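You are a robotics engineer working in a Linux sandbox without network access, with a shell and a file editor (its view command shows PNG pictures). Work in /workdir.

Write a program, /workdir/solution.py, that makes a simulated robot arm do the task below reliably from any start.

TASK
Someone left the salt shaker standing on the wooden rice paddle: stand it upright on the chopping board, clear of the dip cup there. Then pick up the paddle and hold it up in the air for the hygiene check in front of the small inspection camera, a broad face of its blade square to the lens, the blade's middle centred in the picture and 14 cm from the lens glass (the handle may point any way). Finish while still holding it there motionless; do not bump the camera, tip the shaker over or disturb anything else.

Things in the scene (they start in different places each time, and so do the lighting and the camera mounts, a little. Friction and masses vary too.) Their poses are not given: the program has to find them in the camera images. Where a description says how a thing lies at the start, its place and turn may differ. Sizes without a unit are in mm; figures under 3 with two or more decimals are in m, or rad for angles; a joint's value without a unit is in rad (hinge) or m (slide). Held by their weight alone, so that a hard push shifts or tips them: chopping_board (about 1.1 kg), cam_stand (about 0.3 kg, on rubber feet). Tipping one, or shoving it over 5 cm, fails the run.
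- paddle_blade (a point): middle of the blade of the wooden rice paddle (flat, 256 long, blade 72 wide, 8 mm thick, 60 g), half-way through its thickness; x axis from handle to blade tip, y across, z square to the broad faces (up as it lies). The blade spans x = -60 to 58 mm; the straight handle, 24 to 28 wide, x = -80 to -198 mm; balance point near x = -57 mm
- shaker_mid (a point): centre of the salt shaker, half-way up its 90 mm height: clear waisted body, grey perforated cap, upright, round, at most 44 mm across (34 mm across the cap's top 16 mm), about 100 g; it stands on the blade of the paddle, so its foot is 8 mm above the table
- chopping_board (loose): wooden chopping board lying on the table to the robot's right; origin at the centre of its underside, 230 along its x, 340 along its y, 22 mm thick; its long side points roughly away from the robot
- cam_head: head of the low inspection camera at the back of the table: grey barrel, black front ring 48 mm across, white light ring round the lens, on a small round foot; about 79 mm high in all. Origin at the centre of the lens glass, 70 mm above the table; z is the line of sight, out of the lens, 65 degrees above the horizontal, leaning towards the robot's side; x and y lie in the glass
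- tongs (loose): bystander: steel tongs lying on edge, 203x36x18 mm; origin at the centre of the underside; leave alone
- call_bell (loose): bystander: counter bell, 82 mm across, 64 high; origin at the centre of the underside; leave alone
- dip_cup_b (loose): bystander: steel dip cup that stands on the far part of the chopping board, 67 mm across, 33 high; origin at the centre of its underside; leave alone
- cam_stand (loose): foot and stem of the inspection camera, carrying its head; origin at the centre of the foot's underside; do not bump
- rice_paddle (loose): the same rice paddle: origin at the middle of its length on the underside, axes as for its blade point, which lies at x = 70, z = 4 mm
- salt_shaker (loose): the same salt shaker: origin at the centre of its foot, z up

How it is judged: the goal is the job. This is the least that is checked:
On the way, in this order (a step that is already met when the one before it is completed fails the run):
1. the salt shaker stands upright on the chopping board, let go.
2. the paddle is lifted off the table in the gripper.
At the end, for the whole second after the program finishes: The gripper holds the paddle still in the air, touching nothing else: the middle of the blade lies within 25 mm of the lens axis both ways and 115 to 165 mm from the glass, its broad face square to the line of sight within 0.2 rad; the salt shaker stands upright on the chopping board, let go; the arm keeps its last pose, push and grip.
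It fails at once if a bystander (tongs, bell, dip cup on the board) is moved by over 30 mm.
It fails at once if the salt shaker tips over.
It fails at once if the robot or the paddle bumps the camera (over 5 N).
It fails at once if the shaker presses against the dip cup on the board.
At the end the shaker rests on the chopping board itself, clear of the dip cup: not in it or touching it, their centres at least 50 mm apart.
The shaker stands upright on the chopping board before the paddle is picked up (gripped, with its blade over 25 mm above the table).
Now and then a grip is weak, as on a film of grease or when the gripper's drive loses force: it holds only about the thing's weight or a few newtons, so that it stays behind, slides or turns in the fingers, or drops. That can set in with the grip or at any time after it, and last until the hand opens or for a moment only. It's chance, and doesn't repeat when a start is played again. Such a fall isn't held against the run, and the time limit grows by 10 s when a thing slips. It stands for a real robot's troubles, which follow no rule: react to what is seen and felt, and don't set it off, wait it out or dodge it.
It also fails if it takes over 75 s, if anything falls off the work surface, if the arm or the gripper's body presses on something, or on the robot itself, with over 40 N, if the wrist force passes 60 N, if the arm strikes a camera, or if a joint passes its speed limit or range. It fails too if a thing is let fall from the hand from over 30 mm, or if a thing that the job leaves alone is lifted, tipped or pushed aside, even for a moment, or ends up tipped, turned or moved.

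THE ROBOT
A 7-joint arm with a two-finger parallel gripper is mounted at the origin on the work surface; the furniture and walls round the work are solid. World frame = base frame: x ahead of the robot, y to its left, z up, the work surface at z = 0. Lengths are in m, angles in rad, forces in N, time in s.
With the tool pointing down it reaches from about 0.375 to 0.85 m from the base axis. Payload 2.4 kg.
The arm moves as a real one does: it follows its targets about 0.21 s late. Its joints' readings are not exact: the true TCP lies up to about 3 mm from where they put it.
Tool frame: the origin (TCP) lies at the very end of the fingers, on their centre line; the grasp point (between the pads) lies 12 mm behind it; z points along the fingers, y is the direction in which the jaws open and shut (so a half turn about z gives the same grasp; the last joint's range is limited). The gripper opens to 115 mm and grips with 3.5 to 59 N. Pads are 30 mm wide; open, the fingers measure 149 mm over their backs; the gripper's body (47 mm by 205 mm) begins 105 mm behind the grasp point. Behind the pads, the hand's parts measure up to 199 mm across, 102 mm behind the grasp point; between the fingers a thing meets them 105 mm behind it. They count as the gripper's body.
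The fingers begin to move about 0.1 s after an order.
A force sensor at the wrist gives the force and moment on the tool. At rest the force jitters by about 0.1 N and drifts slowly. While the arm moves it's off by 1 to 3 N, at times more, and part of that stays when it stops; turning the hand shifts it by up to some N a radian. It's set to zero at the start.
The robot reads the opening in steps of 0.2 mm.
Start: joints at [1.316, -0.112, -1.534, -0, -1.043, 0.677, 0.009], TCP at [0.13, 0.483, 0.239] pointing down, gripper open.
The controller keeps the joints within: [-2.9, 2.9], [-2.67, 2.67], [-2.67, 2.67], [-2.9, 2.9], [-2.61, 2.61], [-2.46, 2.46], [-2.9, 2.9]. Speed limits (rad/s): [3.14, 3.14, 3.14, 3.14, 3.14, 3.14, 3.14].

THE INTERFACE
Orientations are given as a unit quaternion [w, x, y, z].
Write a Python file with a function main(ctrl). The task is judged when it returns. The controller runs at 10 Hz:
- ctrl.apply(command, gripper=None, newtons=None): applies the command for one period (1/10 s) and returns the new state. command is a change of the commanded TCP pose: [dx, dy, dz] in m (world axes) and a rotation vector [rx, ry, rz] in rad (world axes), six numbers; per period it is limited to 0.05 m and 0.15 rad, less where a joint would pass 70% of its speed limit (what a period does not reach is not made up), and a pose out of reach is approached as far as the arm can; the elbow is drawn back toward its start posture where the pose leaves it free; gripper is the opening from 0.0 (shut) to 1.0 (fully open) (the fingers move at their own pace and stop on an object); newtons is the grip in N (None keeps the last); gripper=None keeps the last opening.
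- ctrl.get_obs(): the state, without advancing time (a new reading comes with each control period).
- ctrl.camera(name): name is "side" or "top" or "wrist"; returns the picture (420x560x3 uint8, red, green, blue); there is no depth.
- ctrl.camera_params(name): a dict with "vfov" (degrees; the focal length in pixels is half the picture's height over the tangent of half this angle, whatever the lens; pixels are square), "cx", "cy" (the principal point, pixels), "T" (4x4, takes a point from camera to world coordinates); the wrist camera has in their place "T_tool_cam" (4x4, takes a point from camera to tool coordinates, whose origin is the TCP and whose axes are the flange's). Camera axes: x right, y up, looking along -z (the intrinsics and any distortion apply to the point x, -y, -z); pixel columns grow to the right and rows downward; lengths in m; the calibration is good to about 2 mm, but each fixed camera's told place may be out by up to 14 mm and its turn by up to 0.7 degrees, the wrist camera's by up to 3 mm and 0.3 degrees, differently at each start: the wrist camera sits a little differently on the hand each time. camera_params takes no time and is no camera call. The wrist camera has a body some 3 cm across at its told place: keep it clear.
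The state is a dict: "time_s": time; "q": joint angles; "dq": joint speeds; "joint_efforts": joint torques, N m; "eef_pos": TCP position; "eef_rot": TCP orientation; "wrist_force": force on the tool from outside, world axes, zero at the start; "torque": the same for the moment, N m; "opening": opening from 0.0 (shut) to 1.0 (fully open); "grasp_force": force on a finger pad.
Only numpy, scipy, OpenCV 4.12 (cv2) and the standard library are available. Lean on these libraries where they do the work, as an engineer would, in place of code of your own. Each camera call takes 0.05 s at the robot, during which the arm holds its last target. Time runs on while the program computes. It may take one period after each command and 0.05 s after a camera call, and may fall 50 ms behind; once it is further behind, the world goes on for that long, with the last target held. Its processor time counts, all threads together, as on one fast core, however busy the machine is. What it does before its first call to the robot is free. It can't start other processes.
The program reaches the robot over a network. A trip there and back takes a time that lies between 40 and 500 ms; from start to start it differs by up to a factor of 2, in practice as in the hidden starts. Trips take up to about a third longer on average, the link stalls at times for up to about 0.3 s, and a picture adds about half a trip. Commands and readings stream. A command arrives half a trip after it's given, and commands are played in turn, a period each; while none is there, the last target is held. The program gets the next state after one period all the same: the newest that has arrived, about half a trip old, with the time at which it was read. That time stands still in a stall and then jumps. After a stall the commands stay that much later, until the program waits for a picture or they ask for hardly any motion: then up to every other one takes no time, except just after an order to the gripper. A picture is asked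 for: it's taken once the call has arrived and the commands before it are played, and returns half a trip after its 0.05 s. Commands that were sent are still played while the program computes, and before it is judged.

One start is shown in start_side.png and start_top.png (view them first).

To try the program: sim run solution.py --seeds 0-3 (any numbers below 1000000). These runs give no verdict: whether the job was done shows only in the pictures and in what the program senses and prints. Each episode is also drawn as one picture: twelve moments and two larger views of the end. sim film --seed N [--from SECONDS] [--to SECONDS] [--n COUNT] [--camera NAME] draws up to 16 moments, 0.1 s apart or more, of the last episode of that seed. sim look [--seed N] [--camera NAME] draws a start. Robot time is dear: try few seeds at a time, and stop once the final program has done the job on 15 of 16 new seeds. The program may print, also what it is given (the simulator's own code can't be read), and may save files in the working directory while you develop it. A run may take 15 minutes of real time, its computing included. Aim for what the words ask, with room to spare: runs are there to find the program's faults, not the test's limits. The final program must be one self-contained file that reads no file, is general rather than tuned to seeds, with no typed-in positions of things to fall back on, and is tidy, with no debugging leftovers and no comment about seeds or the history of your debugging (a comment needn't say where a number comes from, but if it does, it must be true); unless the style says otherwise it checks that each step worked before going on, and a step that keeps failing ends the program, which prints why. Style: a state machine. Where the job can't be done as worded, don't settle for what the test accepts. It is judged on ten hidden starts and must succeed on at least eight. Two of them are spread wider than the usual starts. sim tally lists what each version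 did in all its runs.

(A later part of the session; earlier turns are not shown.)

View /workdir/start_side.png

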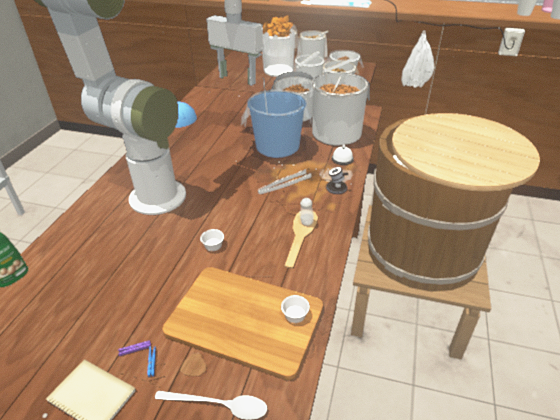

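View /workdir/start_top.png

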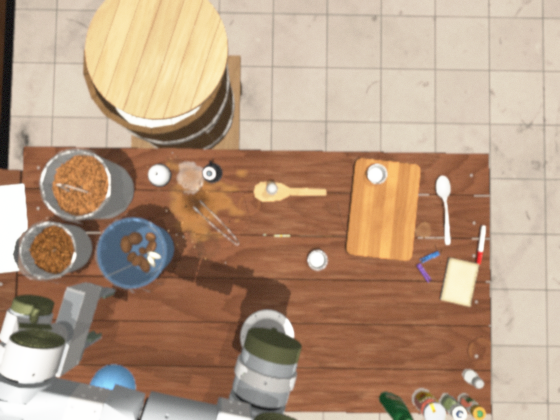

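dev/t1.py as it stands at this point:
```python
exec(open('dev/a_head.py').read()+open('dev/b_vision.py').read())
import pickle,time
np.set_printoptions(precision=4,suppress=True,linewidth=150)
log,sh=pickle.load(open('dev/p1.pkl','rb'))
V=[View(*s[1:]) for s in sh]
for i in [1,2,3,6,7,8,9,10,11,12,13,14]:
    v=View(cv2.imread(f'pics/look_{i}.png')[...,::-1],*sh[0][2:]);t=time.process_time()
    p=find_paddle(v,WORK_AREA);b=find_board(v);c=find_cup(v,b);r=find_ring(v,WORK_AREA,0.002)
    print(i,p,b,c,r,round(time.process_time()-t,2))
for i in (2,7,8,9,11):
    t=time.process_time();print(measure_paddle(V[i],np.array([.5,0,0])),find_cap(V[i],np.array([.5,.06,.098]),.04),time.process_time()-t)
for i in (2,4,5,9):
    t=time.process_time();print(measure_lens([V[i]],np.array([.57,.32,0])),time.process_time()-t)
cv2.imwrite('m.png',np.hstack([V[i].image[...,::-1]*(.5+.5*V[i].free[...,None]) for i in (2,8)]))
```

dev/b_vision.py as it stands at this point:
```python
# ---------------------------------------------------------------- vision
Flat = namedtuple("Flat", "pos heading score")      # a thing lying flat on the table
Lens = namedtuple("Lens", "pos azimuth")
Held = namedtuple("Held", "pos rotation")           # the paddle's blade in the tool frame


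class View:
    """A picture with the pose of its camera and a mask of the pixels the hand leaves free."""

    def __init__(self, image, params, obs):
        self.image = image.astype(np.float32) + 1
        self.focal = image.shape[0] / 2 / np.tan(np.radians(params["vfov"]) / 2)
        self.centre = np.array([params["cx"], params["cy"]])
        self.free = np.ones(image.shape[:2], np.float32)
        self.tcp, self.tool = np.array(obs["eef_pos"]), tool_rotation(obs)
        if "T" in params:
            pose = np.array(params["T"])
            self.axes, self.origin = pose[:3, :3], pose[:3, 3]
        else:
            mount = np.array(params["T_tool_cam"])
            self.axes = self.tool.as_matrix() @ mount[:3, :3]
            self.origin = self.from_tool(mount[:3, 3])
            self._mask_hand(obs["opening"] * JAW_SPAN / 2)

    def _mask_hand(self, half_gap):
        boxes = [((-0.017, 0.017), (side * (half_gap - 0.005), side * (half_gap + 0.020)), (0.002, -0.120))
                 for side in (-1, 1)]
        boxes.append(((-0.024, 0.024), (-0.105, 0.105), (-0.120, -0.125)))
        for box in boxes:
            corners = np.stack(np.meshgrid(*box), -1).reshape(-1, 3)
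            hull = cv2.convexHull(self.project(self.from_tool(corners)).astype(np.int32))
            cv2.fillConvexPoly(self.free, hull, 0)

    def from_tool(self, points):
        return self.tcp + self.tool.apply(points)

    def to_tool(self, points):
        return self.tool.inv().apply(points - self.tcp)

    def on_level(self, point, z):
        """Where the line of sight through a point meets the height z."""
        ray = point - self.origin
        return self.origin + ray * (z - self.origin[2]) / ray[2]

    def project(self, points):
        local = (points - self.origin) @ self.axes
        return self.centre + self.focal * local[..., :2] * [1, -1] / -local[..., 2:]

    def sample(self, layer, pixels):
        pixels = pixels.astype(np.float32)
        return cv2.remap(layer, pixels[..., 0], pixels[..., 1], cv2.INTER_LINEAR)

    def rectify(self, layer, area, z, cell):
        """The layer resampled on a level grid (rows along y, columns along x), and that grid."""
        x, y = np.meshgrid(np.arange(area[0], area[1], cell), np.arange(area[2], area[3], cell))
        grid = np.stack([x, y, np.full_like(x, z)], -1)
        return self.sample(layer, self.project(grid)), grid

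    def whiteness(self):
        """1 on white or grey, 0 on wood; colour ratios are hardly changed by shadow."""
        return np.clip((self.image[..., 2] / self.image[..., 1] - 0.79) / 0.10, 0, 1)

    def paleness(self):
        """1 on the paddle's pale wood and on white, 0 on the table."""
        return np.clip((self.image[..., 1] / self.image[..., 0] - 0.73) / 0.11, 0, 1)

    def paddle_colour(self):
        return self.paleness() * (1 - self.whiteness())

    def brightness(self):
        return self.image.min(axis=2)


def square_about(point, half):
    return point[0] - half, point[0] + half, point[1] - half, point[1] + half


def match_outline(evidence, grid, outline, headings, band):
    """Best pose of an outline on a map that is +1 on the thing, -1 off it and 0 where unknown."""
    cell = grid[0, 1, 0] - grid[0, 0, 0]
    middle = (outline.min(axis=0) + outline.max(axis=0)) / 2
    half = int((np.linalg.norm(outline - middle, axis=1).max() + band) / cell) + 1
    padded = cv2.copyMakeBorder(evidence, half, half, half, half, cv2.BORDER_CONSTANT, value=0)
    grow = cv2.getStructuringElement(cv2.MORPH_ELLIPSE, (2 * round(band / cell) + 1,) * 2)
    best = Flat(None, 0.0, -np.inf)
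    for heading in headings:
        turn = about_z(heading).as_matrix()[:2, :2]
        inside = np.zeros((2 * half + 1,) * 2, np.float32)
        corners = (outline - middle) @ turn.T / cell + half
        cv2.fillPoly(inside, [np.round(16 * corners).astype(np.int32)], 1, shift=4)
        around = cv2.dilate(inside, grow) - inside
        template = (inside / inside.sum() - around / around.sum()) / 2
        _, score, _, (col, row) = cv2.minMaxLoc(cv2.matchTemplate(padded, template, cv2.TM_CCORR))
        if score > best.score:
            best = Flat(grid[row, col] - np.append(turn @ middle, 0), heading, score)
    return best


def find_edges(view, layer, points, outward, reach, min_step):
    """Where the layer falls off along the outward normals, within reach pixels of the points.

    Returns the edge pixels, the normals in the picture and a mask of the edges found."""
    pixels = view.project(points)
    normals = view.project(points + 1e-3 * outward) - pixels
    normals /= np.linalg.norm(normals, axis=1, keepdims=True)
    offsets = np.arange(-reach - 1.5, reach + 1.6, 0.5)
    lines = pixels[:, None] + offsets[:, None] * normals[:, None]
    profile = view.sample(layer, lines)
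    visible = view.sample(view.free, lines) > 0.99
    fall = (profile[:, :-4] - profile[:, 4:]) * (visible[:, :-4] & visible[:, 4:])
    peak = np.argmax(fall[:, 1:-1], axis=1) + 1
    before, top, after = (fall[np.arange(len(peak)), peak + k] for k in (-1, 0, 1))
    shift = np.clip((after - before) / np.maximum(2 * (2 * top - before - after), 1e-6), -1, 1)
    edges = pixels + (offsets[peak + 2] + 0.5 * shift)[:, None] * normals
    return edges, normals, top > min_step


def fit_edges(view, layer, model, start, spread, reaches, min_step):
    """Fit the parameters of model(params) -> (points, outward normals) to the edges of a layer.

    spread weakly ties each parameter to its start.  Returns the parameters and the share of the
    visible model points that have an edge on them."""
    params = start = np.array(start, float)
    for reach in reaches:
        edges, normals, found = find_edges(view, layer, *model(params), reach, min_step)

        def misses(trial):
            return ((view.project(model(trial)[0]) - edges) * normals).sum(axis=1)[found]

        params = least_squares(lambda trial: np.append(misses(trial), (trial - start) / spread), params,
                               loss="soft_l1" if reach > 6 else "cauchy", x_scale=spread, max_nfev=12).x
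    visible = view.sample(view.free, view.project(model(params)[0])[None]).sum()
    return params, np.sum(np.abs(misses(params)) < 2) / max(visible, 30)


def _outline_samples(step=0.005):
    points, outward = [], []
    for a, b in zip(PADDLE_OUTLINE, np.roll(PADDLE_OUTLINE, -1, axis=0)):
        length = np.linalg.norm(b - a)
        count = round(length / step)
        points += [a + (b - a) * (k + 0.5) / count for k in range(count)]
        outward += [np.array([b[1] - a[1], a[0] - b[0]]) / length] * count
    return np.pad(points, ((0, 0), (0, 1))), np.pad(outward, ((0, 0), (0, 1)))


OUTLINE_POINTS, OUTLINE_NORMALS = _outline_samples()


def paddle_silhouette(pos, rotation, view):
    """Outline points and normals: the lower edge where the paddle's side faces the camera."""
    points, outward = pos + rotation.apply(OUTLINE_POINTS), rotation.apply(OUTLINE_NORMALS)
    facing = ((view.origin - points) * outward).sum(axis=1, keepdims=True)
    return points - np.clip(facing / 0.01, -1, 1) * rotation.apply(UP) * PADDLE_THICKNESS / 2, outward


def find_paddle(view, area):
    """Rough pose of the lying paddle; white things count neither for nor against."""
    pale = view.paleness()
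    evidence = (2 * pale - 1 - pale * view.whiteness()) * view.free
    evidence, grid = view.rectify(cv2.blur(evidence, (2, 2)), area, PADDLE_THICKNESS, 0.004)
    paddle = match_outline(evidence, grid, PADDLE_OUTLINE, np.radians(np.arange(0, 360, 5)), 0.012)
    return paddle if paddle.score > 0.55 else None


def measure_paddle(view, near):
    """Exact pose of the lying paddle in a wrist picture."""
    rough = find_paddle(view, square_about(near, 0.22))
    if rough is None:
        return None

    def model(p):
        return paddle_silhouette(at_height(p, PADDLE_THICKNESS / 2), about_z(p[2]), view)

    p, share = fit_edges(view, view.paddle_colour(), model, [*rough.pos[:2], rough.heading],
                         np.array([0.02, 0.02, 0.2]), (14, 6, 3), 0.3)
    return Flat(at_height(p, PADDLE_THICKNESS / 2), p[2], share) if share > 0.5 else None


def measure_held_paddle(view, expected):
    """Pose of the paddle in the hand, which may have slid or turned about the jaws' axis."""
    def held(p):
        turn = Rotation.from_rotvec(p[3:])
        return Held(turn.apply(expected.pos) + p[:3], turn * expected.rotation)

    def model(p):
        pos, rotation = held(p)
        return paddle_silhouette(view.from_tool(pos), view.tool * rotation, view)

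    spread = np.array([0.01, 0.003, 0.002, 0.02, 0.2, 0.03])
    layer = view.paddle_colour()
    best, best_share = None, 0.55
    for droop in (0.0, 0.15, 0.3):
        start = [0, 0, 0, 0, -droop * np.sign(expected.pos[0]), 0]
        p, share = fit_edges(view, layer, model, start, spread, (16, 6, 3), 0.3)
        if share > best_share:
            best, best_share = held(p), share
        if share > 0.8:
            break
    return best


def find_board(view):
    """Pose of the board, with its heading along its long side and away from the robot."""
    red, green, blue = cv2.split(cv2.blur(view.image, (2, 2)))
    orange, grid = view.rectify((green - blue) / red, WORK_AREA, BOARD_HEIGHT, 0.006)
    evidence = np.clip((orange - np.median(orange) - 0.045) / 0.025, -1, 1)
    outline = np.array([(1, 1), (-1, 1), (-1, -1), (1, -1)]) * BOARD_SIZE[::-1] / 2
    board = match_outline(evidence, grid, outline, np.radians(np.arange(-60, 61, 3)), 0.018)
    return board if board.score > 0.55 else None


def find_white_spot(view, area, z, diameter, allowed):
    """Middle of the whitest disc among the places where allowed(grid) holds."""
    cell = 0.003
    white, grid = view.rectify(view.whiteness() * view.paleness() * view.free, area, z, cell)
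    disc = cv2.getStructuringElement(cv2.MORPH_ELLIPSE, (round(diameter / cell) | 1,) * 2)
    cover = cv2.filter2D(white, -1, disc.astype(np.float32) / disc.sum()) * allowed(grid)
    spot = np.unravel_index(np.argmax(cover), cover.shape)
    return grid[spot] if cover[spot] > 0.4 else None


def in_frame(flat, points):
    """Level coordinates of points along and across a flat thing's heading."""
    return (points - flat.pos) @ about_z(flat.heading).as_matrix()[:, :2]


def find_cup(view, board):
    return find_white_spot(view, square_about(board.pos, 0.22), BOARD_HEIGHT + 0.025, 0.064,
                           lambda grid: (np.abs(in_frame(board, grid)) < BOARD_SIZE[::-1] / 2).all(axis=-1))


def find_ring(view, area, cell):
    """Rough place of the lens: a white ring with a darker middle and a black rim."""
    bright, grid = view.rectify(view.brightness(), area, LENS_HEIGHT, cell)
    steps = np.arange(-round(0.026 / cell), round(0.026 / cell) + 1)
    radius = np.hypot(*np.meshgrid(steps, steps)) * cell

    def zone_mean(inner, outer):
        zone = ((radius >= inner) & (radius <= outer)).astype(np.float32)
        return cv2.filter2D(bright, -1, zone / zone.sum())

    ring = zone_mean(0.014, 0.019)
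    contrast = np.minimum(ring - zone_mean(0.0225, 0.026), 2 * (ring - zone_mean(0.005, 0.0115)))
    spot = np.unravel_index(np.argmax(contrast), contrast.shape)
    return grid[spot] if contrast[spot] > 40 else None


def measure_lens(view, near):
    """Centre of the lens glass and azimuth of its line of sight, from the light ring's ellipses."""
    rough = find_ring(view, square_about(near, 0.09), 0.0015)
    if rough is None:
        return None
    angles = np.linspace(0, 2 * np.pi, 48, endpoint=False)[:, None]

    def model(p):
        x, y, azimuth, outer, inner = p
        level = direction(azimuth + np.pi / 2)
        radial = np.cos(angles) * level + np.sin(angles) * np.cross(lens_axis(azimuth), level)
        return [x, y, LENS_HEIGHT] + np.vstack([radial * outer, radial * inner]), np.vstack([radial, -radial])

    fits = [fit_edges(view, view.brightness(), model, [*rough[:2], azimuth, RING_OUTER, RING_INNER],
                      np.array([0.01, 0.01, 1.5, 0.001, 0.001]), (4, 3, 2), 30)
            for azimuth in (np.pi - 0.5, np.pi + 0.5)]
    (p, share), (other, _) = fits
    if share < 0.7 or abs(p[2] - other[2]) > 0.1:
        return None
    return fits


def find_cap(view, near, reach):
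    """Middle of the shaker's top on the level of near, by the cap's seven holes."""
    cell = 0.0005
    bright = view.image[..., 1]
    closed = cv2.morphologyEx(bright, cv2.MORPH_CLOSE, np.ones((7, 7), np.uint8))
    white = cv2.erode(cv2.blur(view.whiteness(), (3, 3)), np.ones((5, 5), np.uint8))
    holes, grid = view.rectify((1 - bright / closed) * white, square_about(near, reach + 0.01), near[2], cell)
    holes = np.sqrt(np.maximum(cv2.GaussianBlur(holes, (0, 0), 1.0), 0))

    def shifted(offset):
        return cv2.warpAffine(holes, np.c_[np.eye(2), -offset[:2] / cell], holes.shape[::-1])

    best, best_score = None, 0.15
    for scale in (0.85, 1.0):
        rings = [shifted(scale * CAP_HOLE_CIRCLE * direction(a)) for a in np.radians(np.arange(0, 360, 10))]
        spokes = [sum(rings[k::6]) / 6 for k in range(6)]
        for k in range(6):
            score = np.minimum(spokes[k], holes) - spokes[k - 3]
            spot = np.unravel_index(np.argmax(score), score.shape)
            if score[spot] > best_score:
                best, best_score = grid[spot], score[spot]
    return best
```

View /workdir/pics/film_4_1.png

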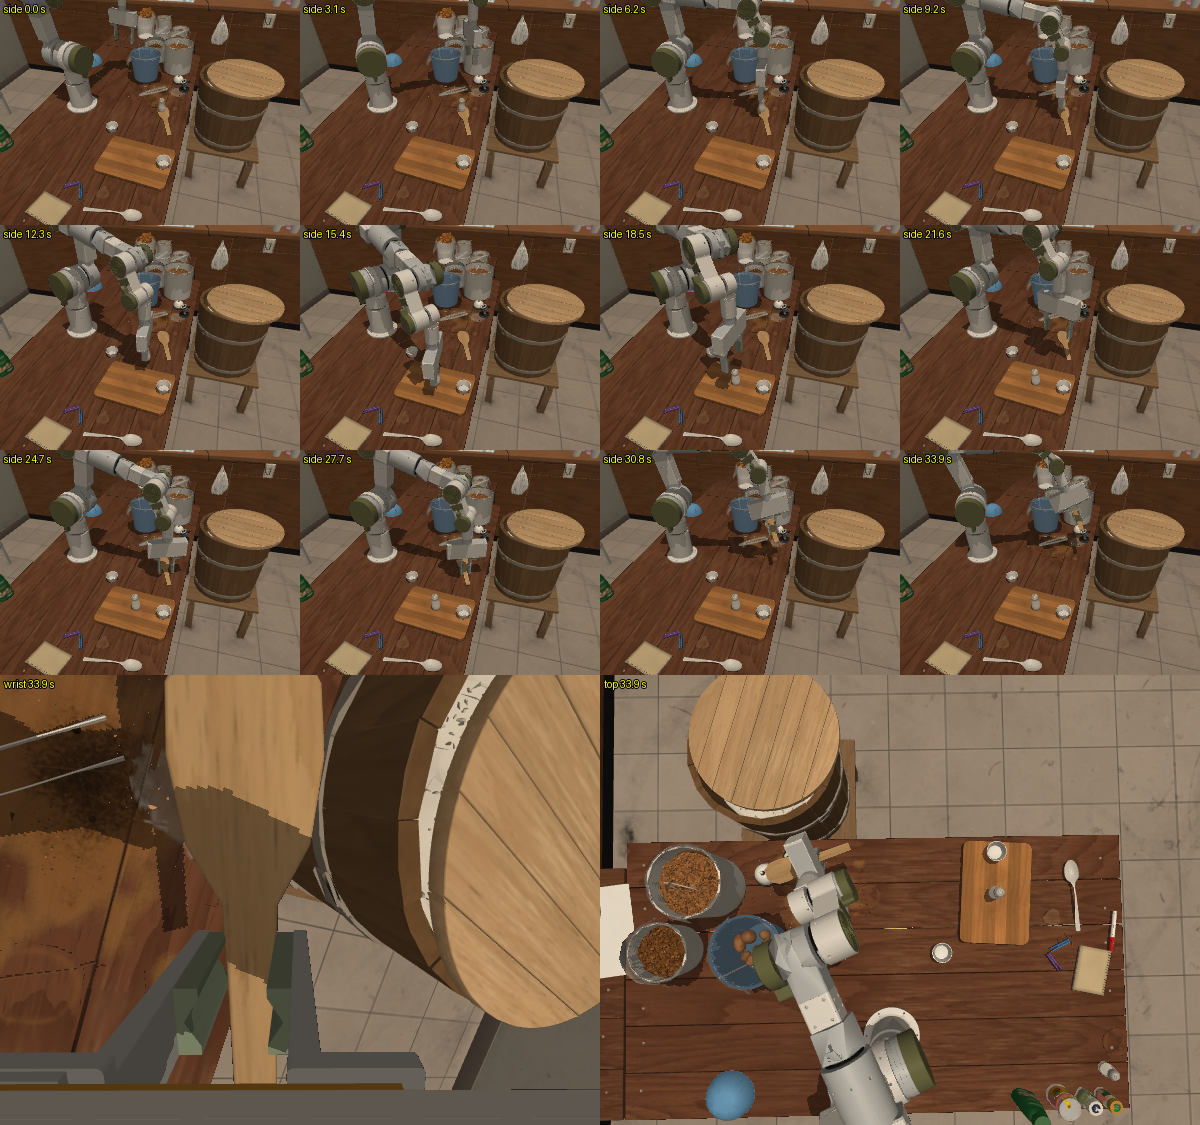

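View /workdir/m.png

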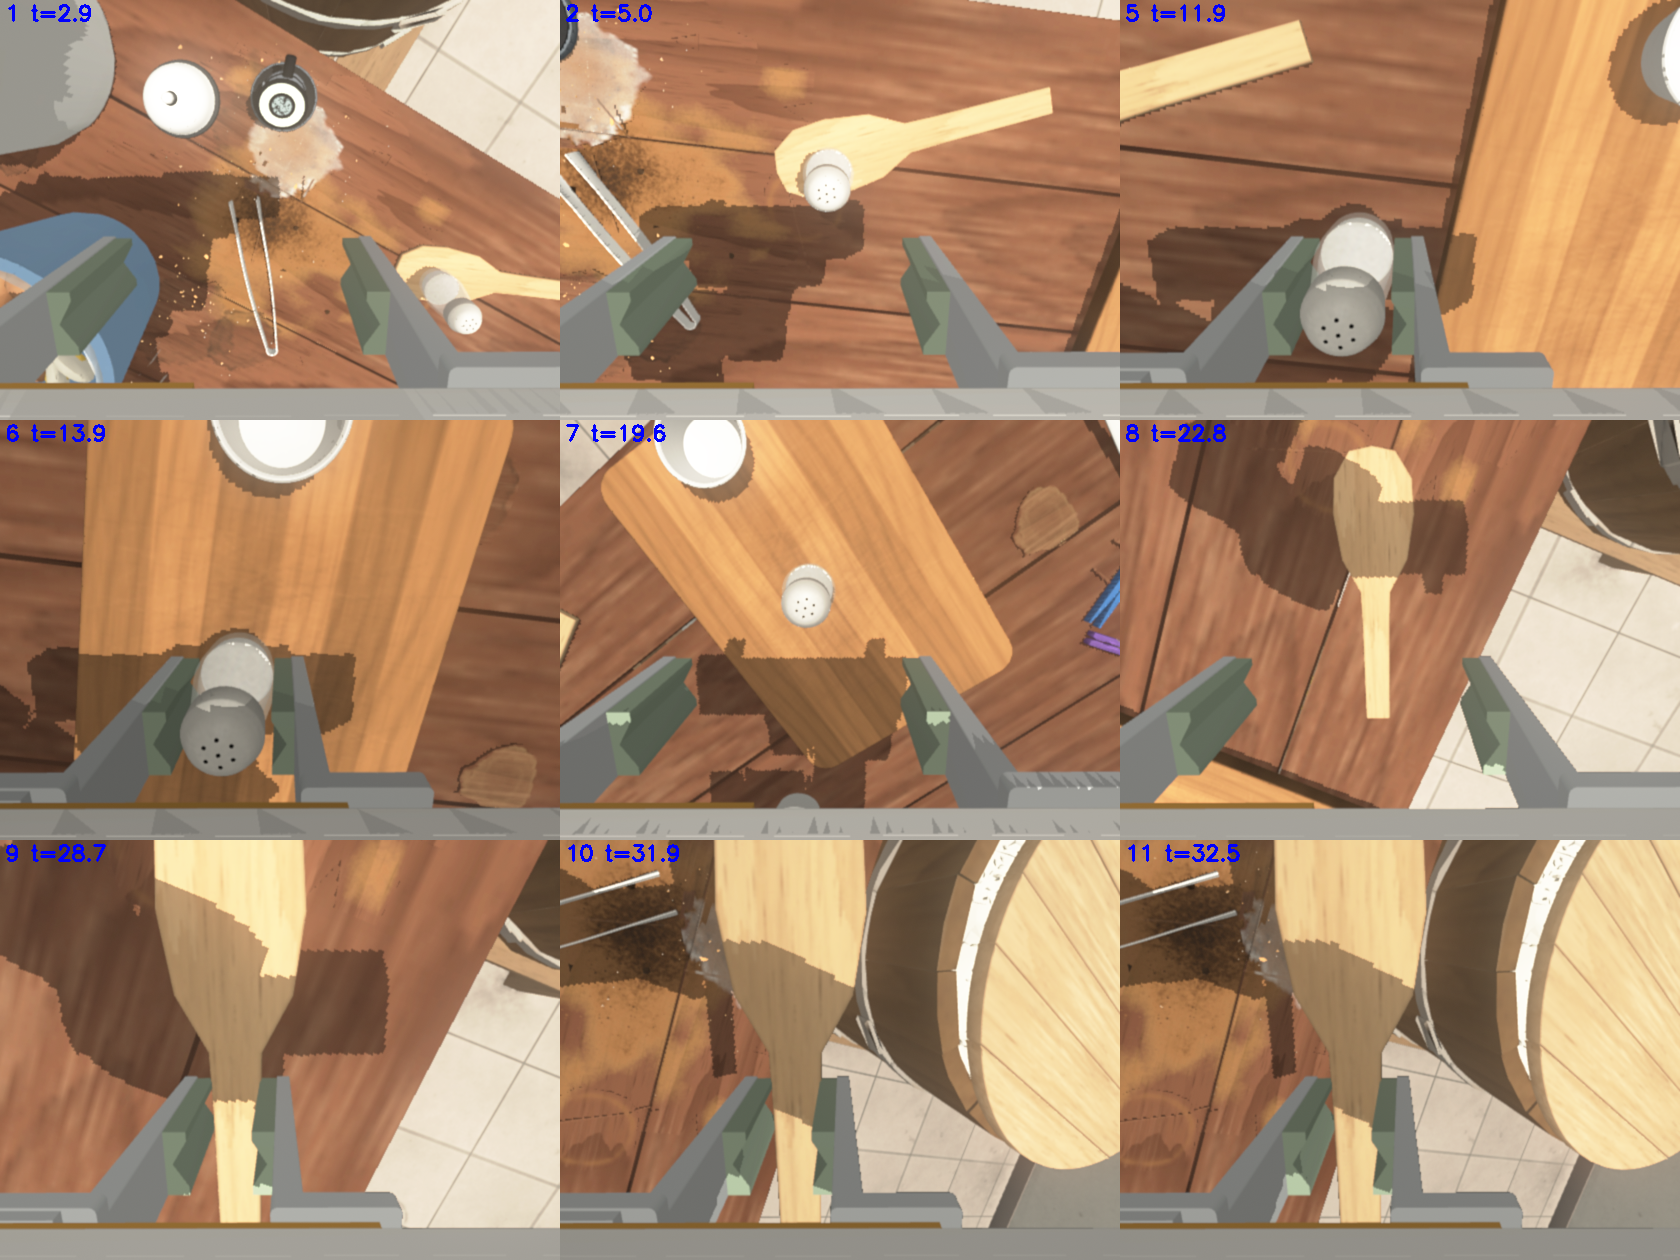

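```bash
cd /workdir; python3 - <<'E'
s=open('dev/b_vision.py').read()
s=s.replace('''        radial = np.cos(angles) * level + np.sin(angles) * np.cross(lens_axis(azimuth), level)
''','''        radial = np.cos(angles - azimuth) * level + np.sin(angles - azimuth) * np.cross(lens_axis(azimuth), level)
''')
s=s.replace('''    (p, share), (other, _) = fits
''','''    (p, share), (other, _) = fits
    print("   ring", p, share, other[2])#DBG
''')
open('dev/b_vision.py','w').write(s)
E
cat > dev/t2.py <<'E'
exec(open('dev/a_head.py').read()+open('dev/b_vision.py').read())
import pickle,time
np.set_printoptions(precision=4,suppress=True,linewidth=150)
V=[View(*s[1:]) for s in pickle.load(open('dev/p1.pkl','rb'))[1]]
W=[View(*s[1:]) for s in pickle.load(open('dev/log_725040.pkl','rb'))[1]]
for v in (V[2],V[4],V[5],V[9],W[1]): measure_lens(v,np.array([.57,.32,0]))
# outline residuals with intensity edges
acc=[]
for v in (V[7],V[8],W[2],W[8]):
    pd=measure_paddle(v,np.array([.5,0,0]))
    pts,out=paddle_silhouette(pd.pos,about_z(pd.heading),v)
    e,n,ok=find_edges(v,np.log(v.image[...,1]),pts,out,3,.15)
    mm=-((pts-v.origin)@v.axes[:,2])/v.focal*1000
    acc.append(np.where(ok,((e-v.project(pts))*n).sum(1)*mm,np.nan))
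print(np.round(np.c_[OUTLINE_POINTS[:,:2]*1000,np.array(acc).T],1)[::2])
E
python3 dev/t2.py
```

```text
   ring [0.5878 0.3141 3.4766 0.0212 0.0121] 1.0 3.478639530657448
   ring [0.588  0.3149 3.3385 0.0211 0.0121] 1.0 3.543468784272114
   ring [0.586  0.3102 3.3624 0.021  0.012 ] 1.0 3.433075969449338
   ring [0.5861 0.3243 3.0427 0.0193 0.0093] 0.6458333333333334 3.53106875250138
   ring [0.5871 0.3134 3.4719 0.0211 0.0121] 1.0 3.4754179273671957
[[-195.5  -12.    -0.4   -0.8   -0.7   -0.4]
 [-185.7  -12.2   -0.2   -0.9   -0.6   -0.4]
 [-175.8  -12.3   -0.5   -1.    -0.9   -0.6]
 [-166.   -12.5   -0.5   -1.1   -0.9   -0.6]
 [-156.2  -12.7   -0.6   -1.1   -0.6   -0.6]
 [-146.3  -12.8   -0.6   -0.9   -0.9   -0.6]
 [-136.5  -13.    -0.5   -1.    -1.    -0.7]
 [-126.6  -13.1   -0.7   -1.3   -1.2   -0.8]
 [-116.8  -13.3   -0.9   -1.3   -1.1   -0.9]
 [-106.9  -13.4   -0.9   -1.1   -1.1   -0.9]
 [ -97.1  -13.6   -0.7   -1.6   -1.4   -1. ]
 [ -87.2  -13.7   -0.6   -1.1   -1.    -0.8]
 [ -77.4  -13.9   -0.6   -1.    -0.9   -0.2]
 [ -67.9  -15.    -0.6   -0.6   -0.7   -0.8]
 [ -59.4  -19.2   -0.2   -0.4   -0.3   -0.4]
 [ -50.9  -23.3    0.     0.     0.1   -0.3]
 [ -42.4  -27.4    0.4    0.5    0.3    0.2]
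 [ -33.6  -30.8   -0.3   -0.1   -0.1    0. ]
 [ -23.8  -32.2   -0.1   -0.3   -0.1   -0.1]
 [ -14.1  -33.6   -0.    -0.3   -0.4   -0. ]
 [  -4.3  -35.    -0.    -0.2   -0.4    0.2]
 [   5.5  -35.7    0.    -0.3   -0.2    0. ]
 [  15.5  -34.5    0.5    0.2    0.2    0.7]
 [  25.5  -33.4    0.7    0.8    0.8    0.8]
 [  35.   -31.2    0.3    0.3    0.2    0.3]
 [  43.2  -25.8    0.6    0.5    0.6    0.7]
 [  51.4  -20.4    0.5    0.5    0.4    0.5]
 [  55.2  -11.9   -0.1   -0.1   -0.1   -0.1]
 [  57.4   -2.4   -0.4   -0.7   -0.5   -0.6]
 [  56.3    7.1   -0.    -0.3   -0.4   -0.4]
 [  54.1   16.6    0.4    0.2    0.    -0.1]
 [  47.4   23.     1.     0.6    0.7    0.7]
 [  39.2   28.4    3.8    0.7    0.9    0.6]
 [  30.5   32.8    nan    nan    nan    1.3]
 [  20.5   34.     nan    nan    nan    0.7]
 [  10.5   35.1    3.9    2.8    0.6    0.2]
 [   0.6   35.7    0.3    nan    nan    0. ]
 [  -9.2   34.3    0.1   -0.     0.2    0. ]
 [ -18.9   32.9    0.2   -0.1   -0.1   -0. ]
 [ -28.7   31.5   -0.1   -0.3   -0.    -0.1]
 [ -38.1   29.5    0.4    0.3    0.3    0.3]
 [ -46.6   25.3    0.1    0.     0.1   -0.1]
 [ -55.1   21.2   -0.3   -0.3   -0.3   -0.2]
 [ -63.6   17.1   -0.7   -0.5   -0.7   -0.7]
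 [ -72.5   14.    -0.4   -0.3   -0.3   -0.2]
 [ -82.3   13.8   -0.3   -0.5   -0.5   -0.5]
 [ -92.2   13.7   -0.7   -0.8   -0.5   -0.8]
 [-102.    13.5   -1.    -0.9   -1.2   -1.2]
 [-111.8   13.3   -0.7   -1.    -0.9   -0.9]
 [-121.7   13.2   -0.8   -0.9   -0.8   -0.9]
 [-131.5   13.    -0.6   -0.6   -0.7   -0.9]
 [-141.4   12.9   -0.6   -0.8   -0.8   -0.7]
 [-151.2   12.7   -0.5   -0.5   -0.7   -0.5]
 [-161.1   12.6   -0.3   -0.5   -0.7   -0.3]
 [-170.9   12.4   -0.5   -0.4   -0.7   -0.5]
 [-180.8   12.3   -0.3   -0.3   -0.3   -0.2]
 [-190.6   12.1   -0.3   -0.4   -0.6   -0.5]
 [-198.     9.6    1.2    1.3    1.1    1.5]
 [-198.     0.     1.     1.4    1.2    1.4]
 [-198.    -9.6    0.9    1.5    1.3    1.4]]
```

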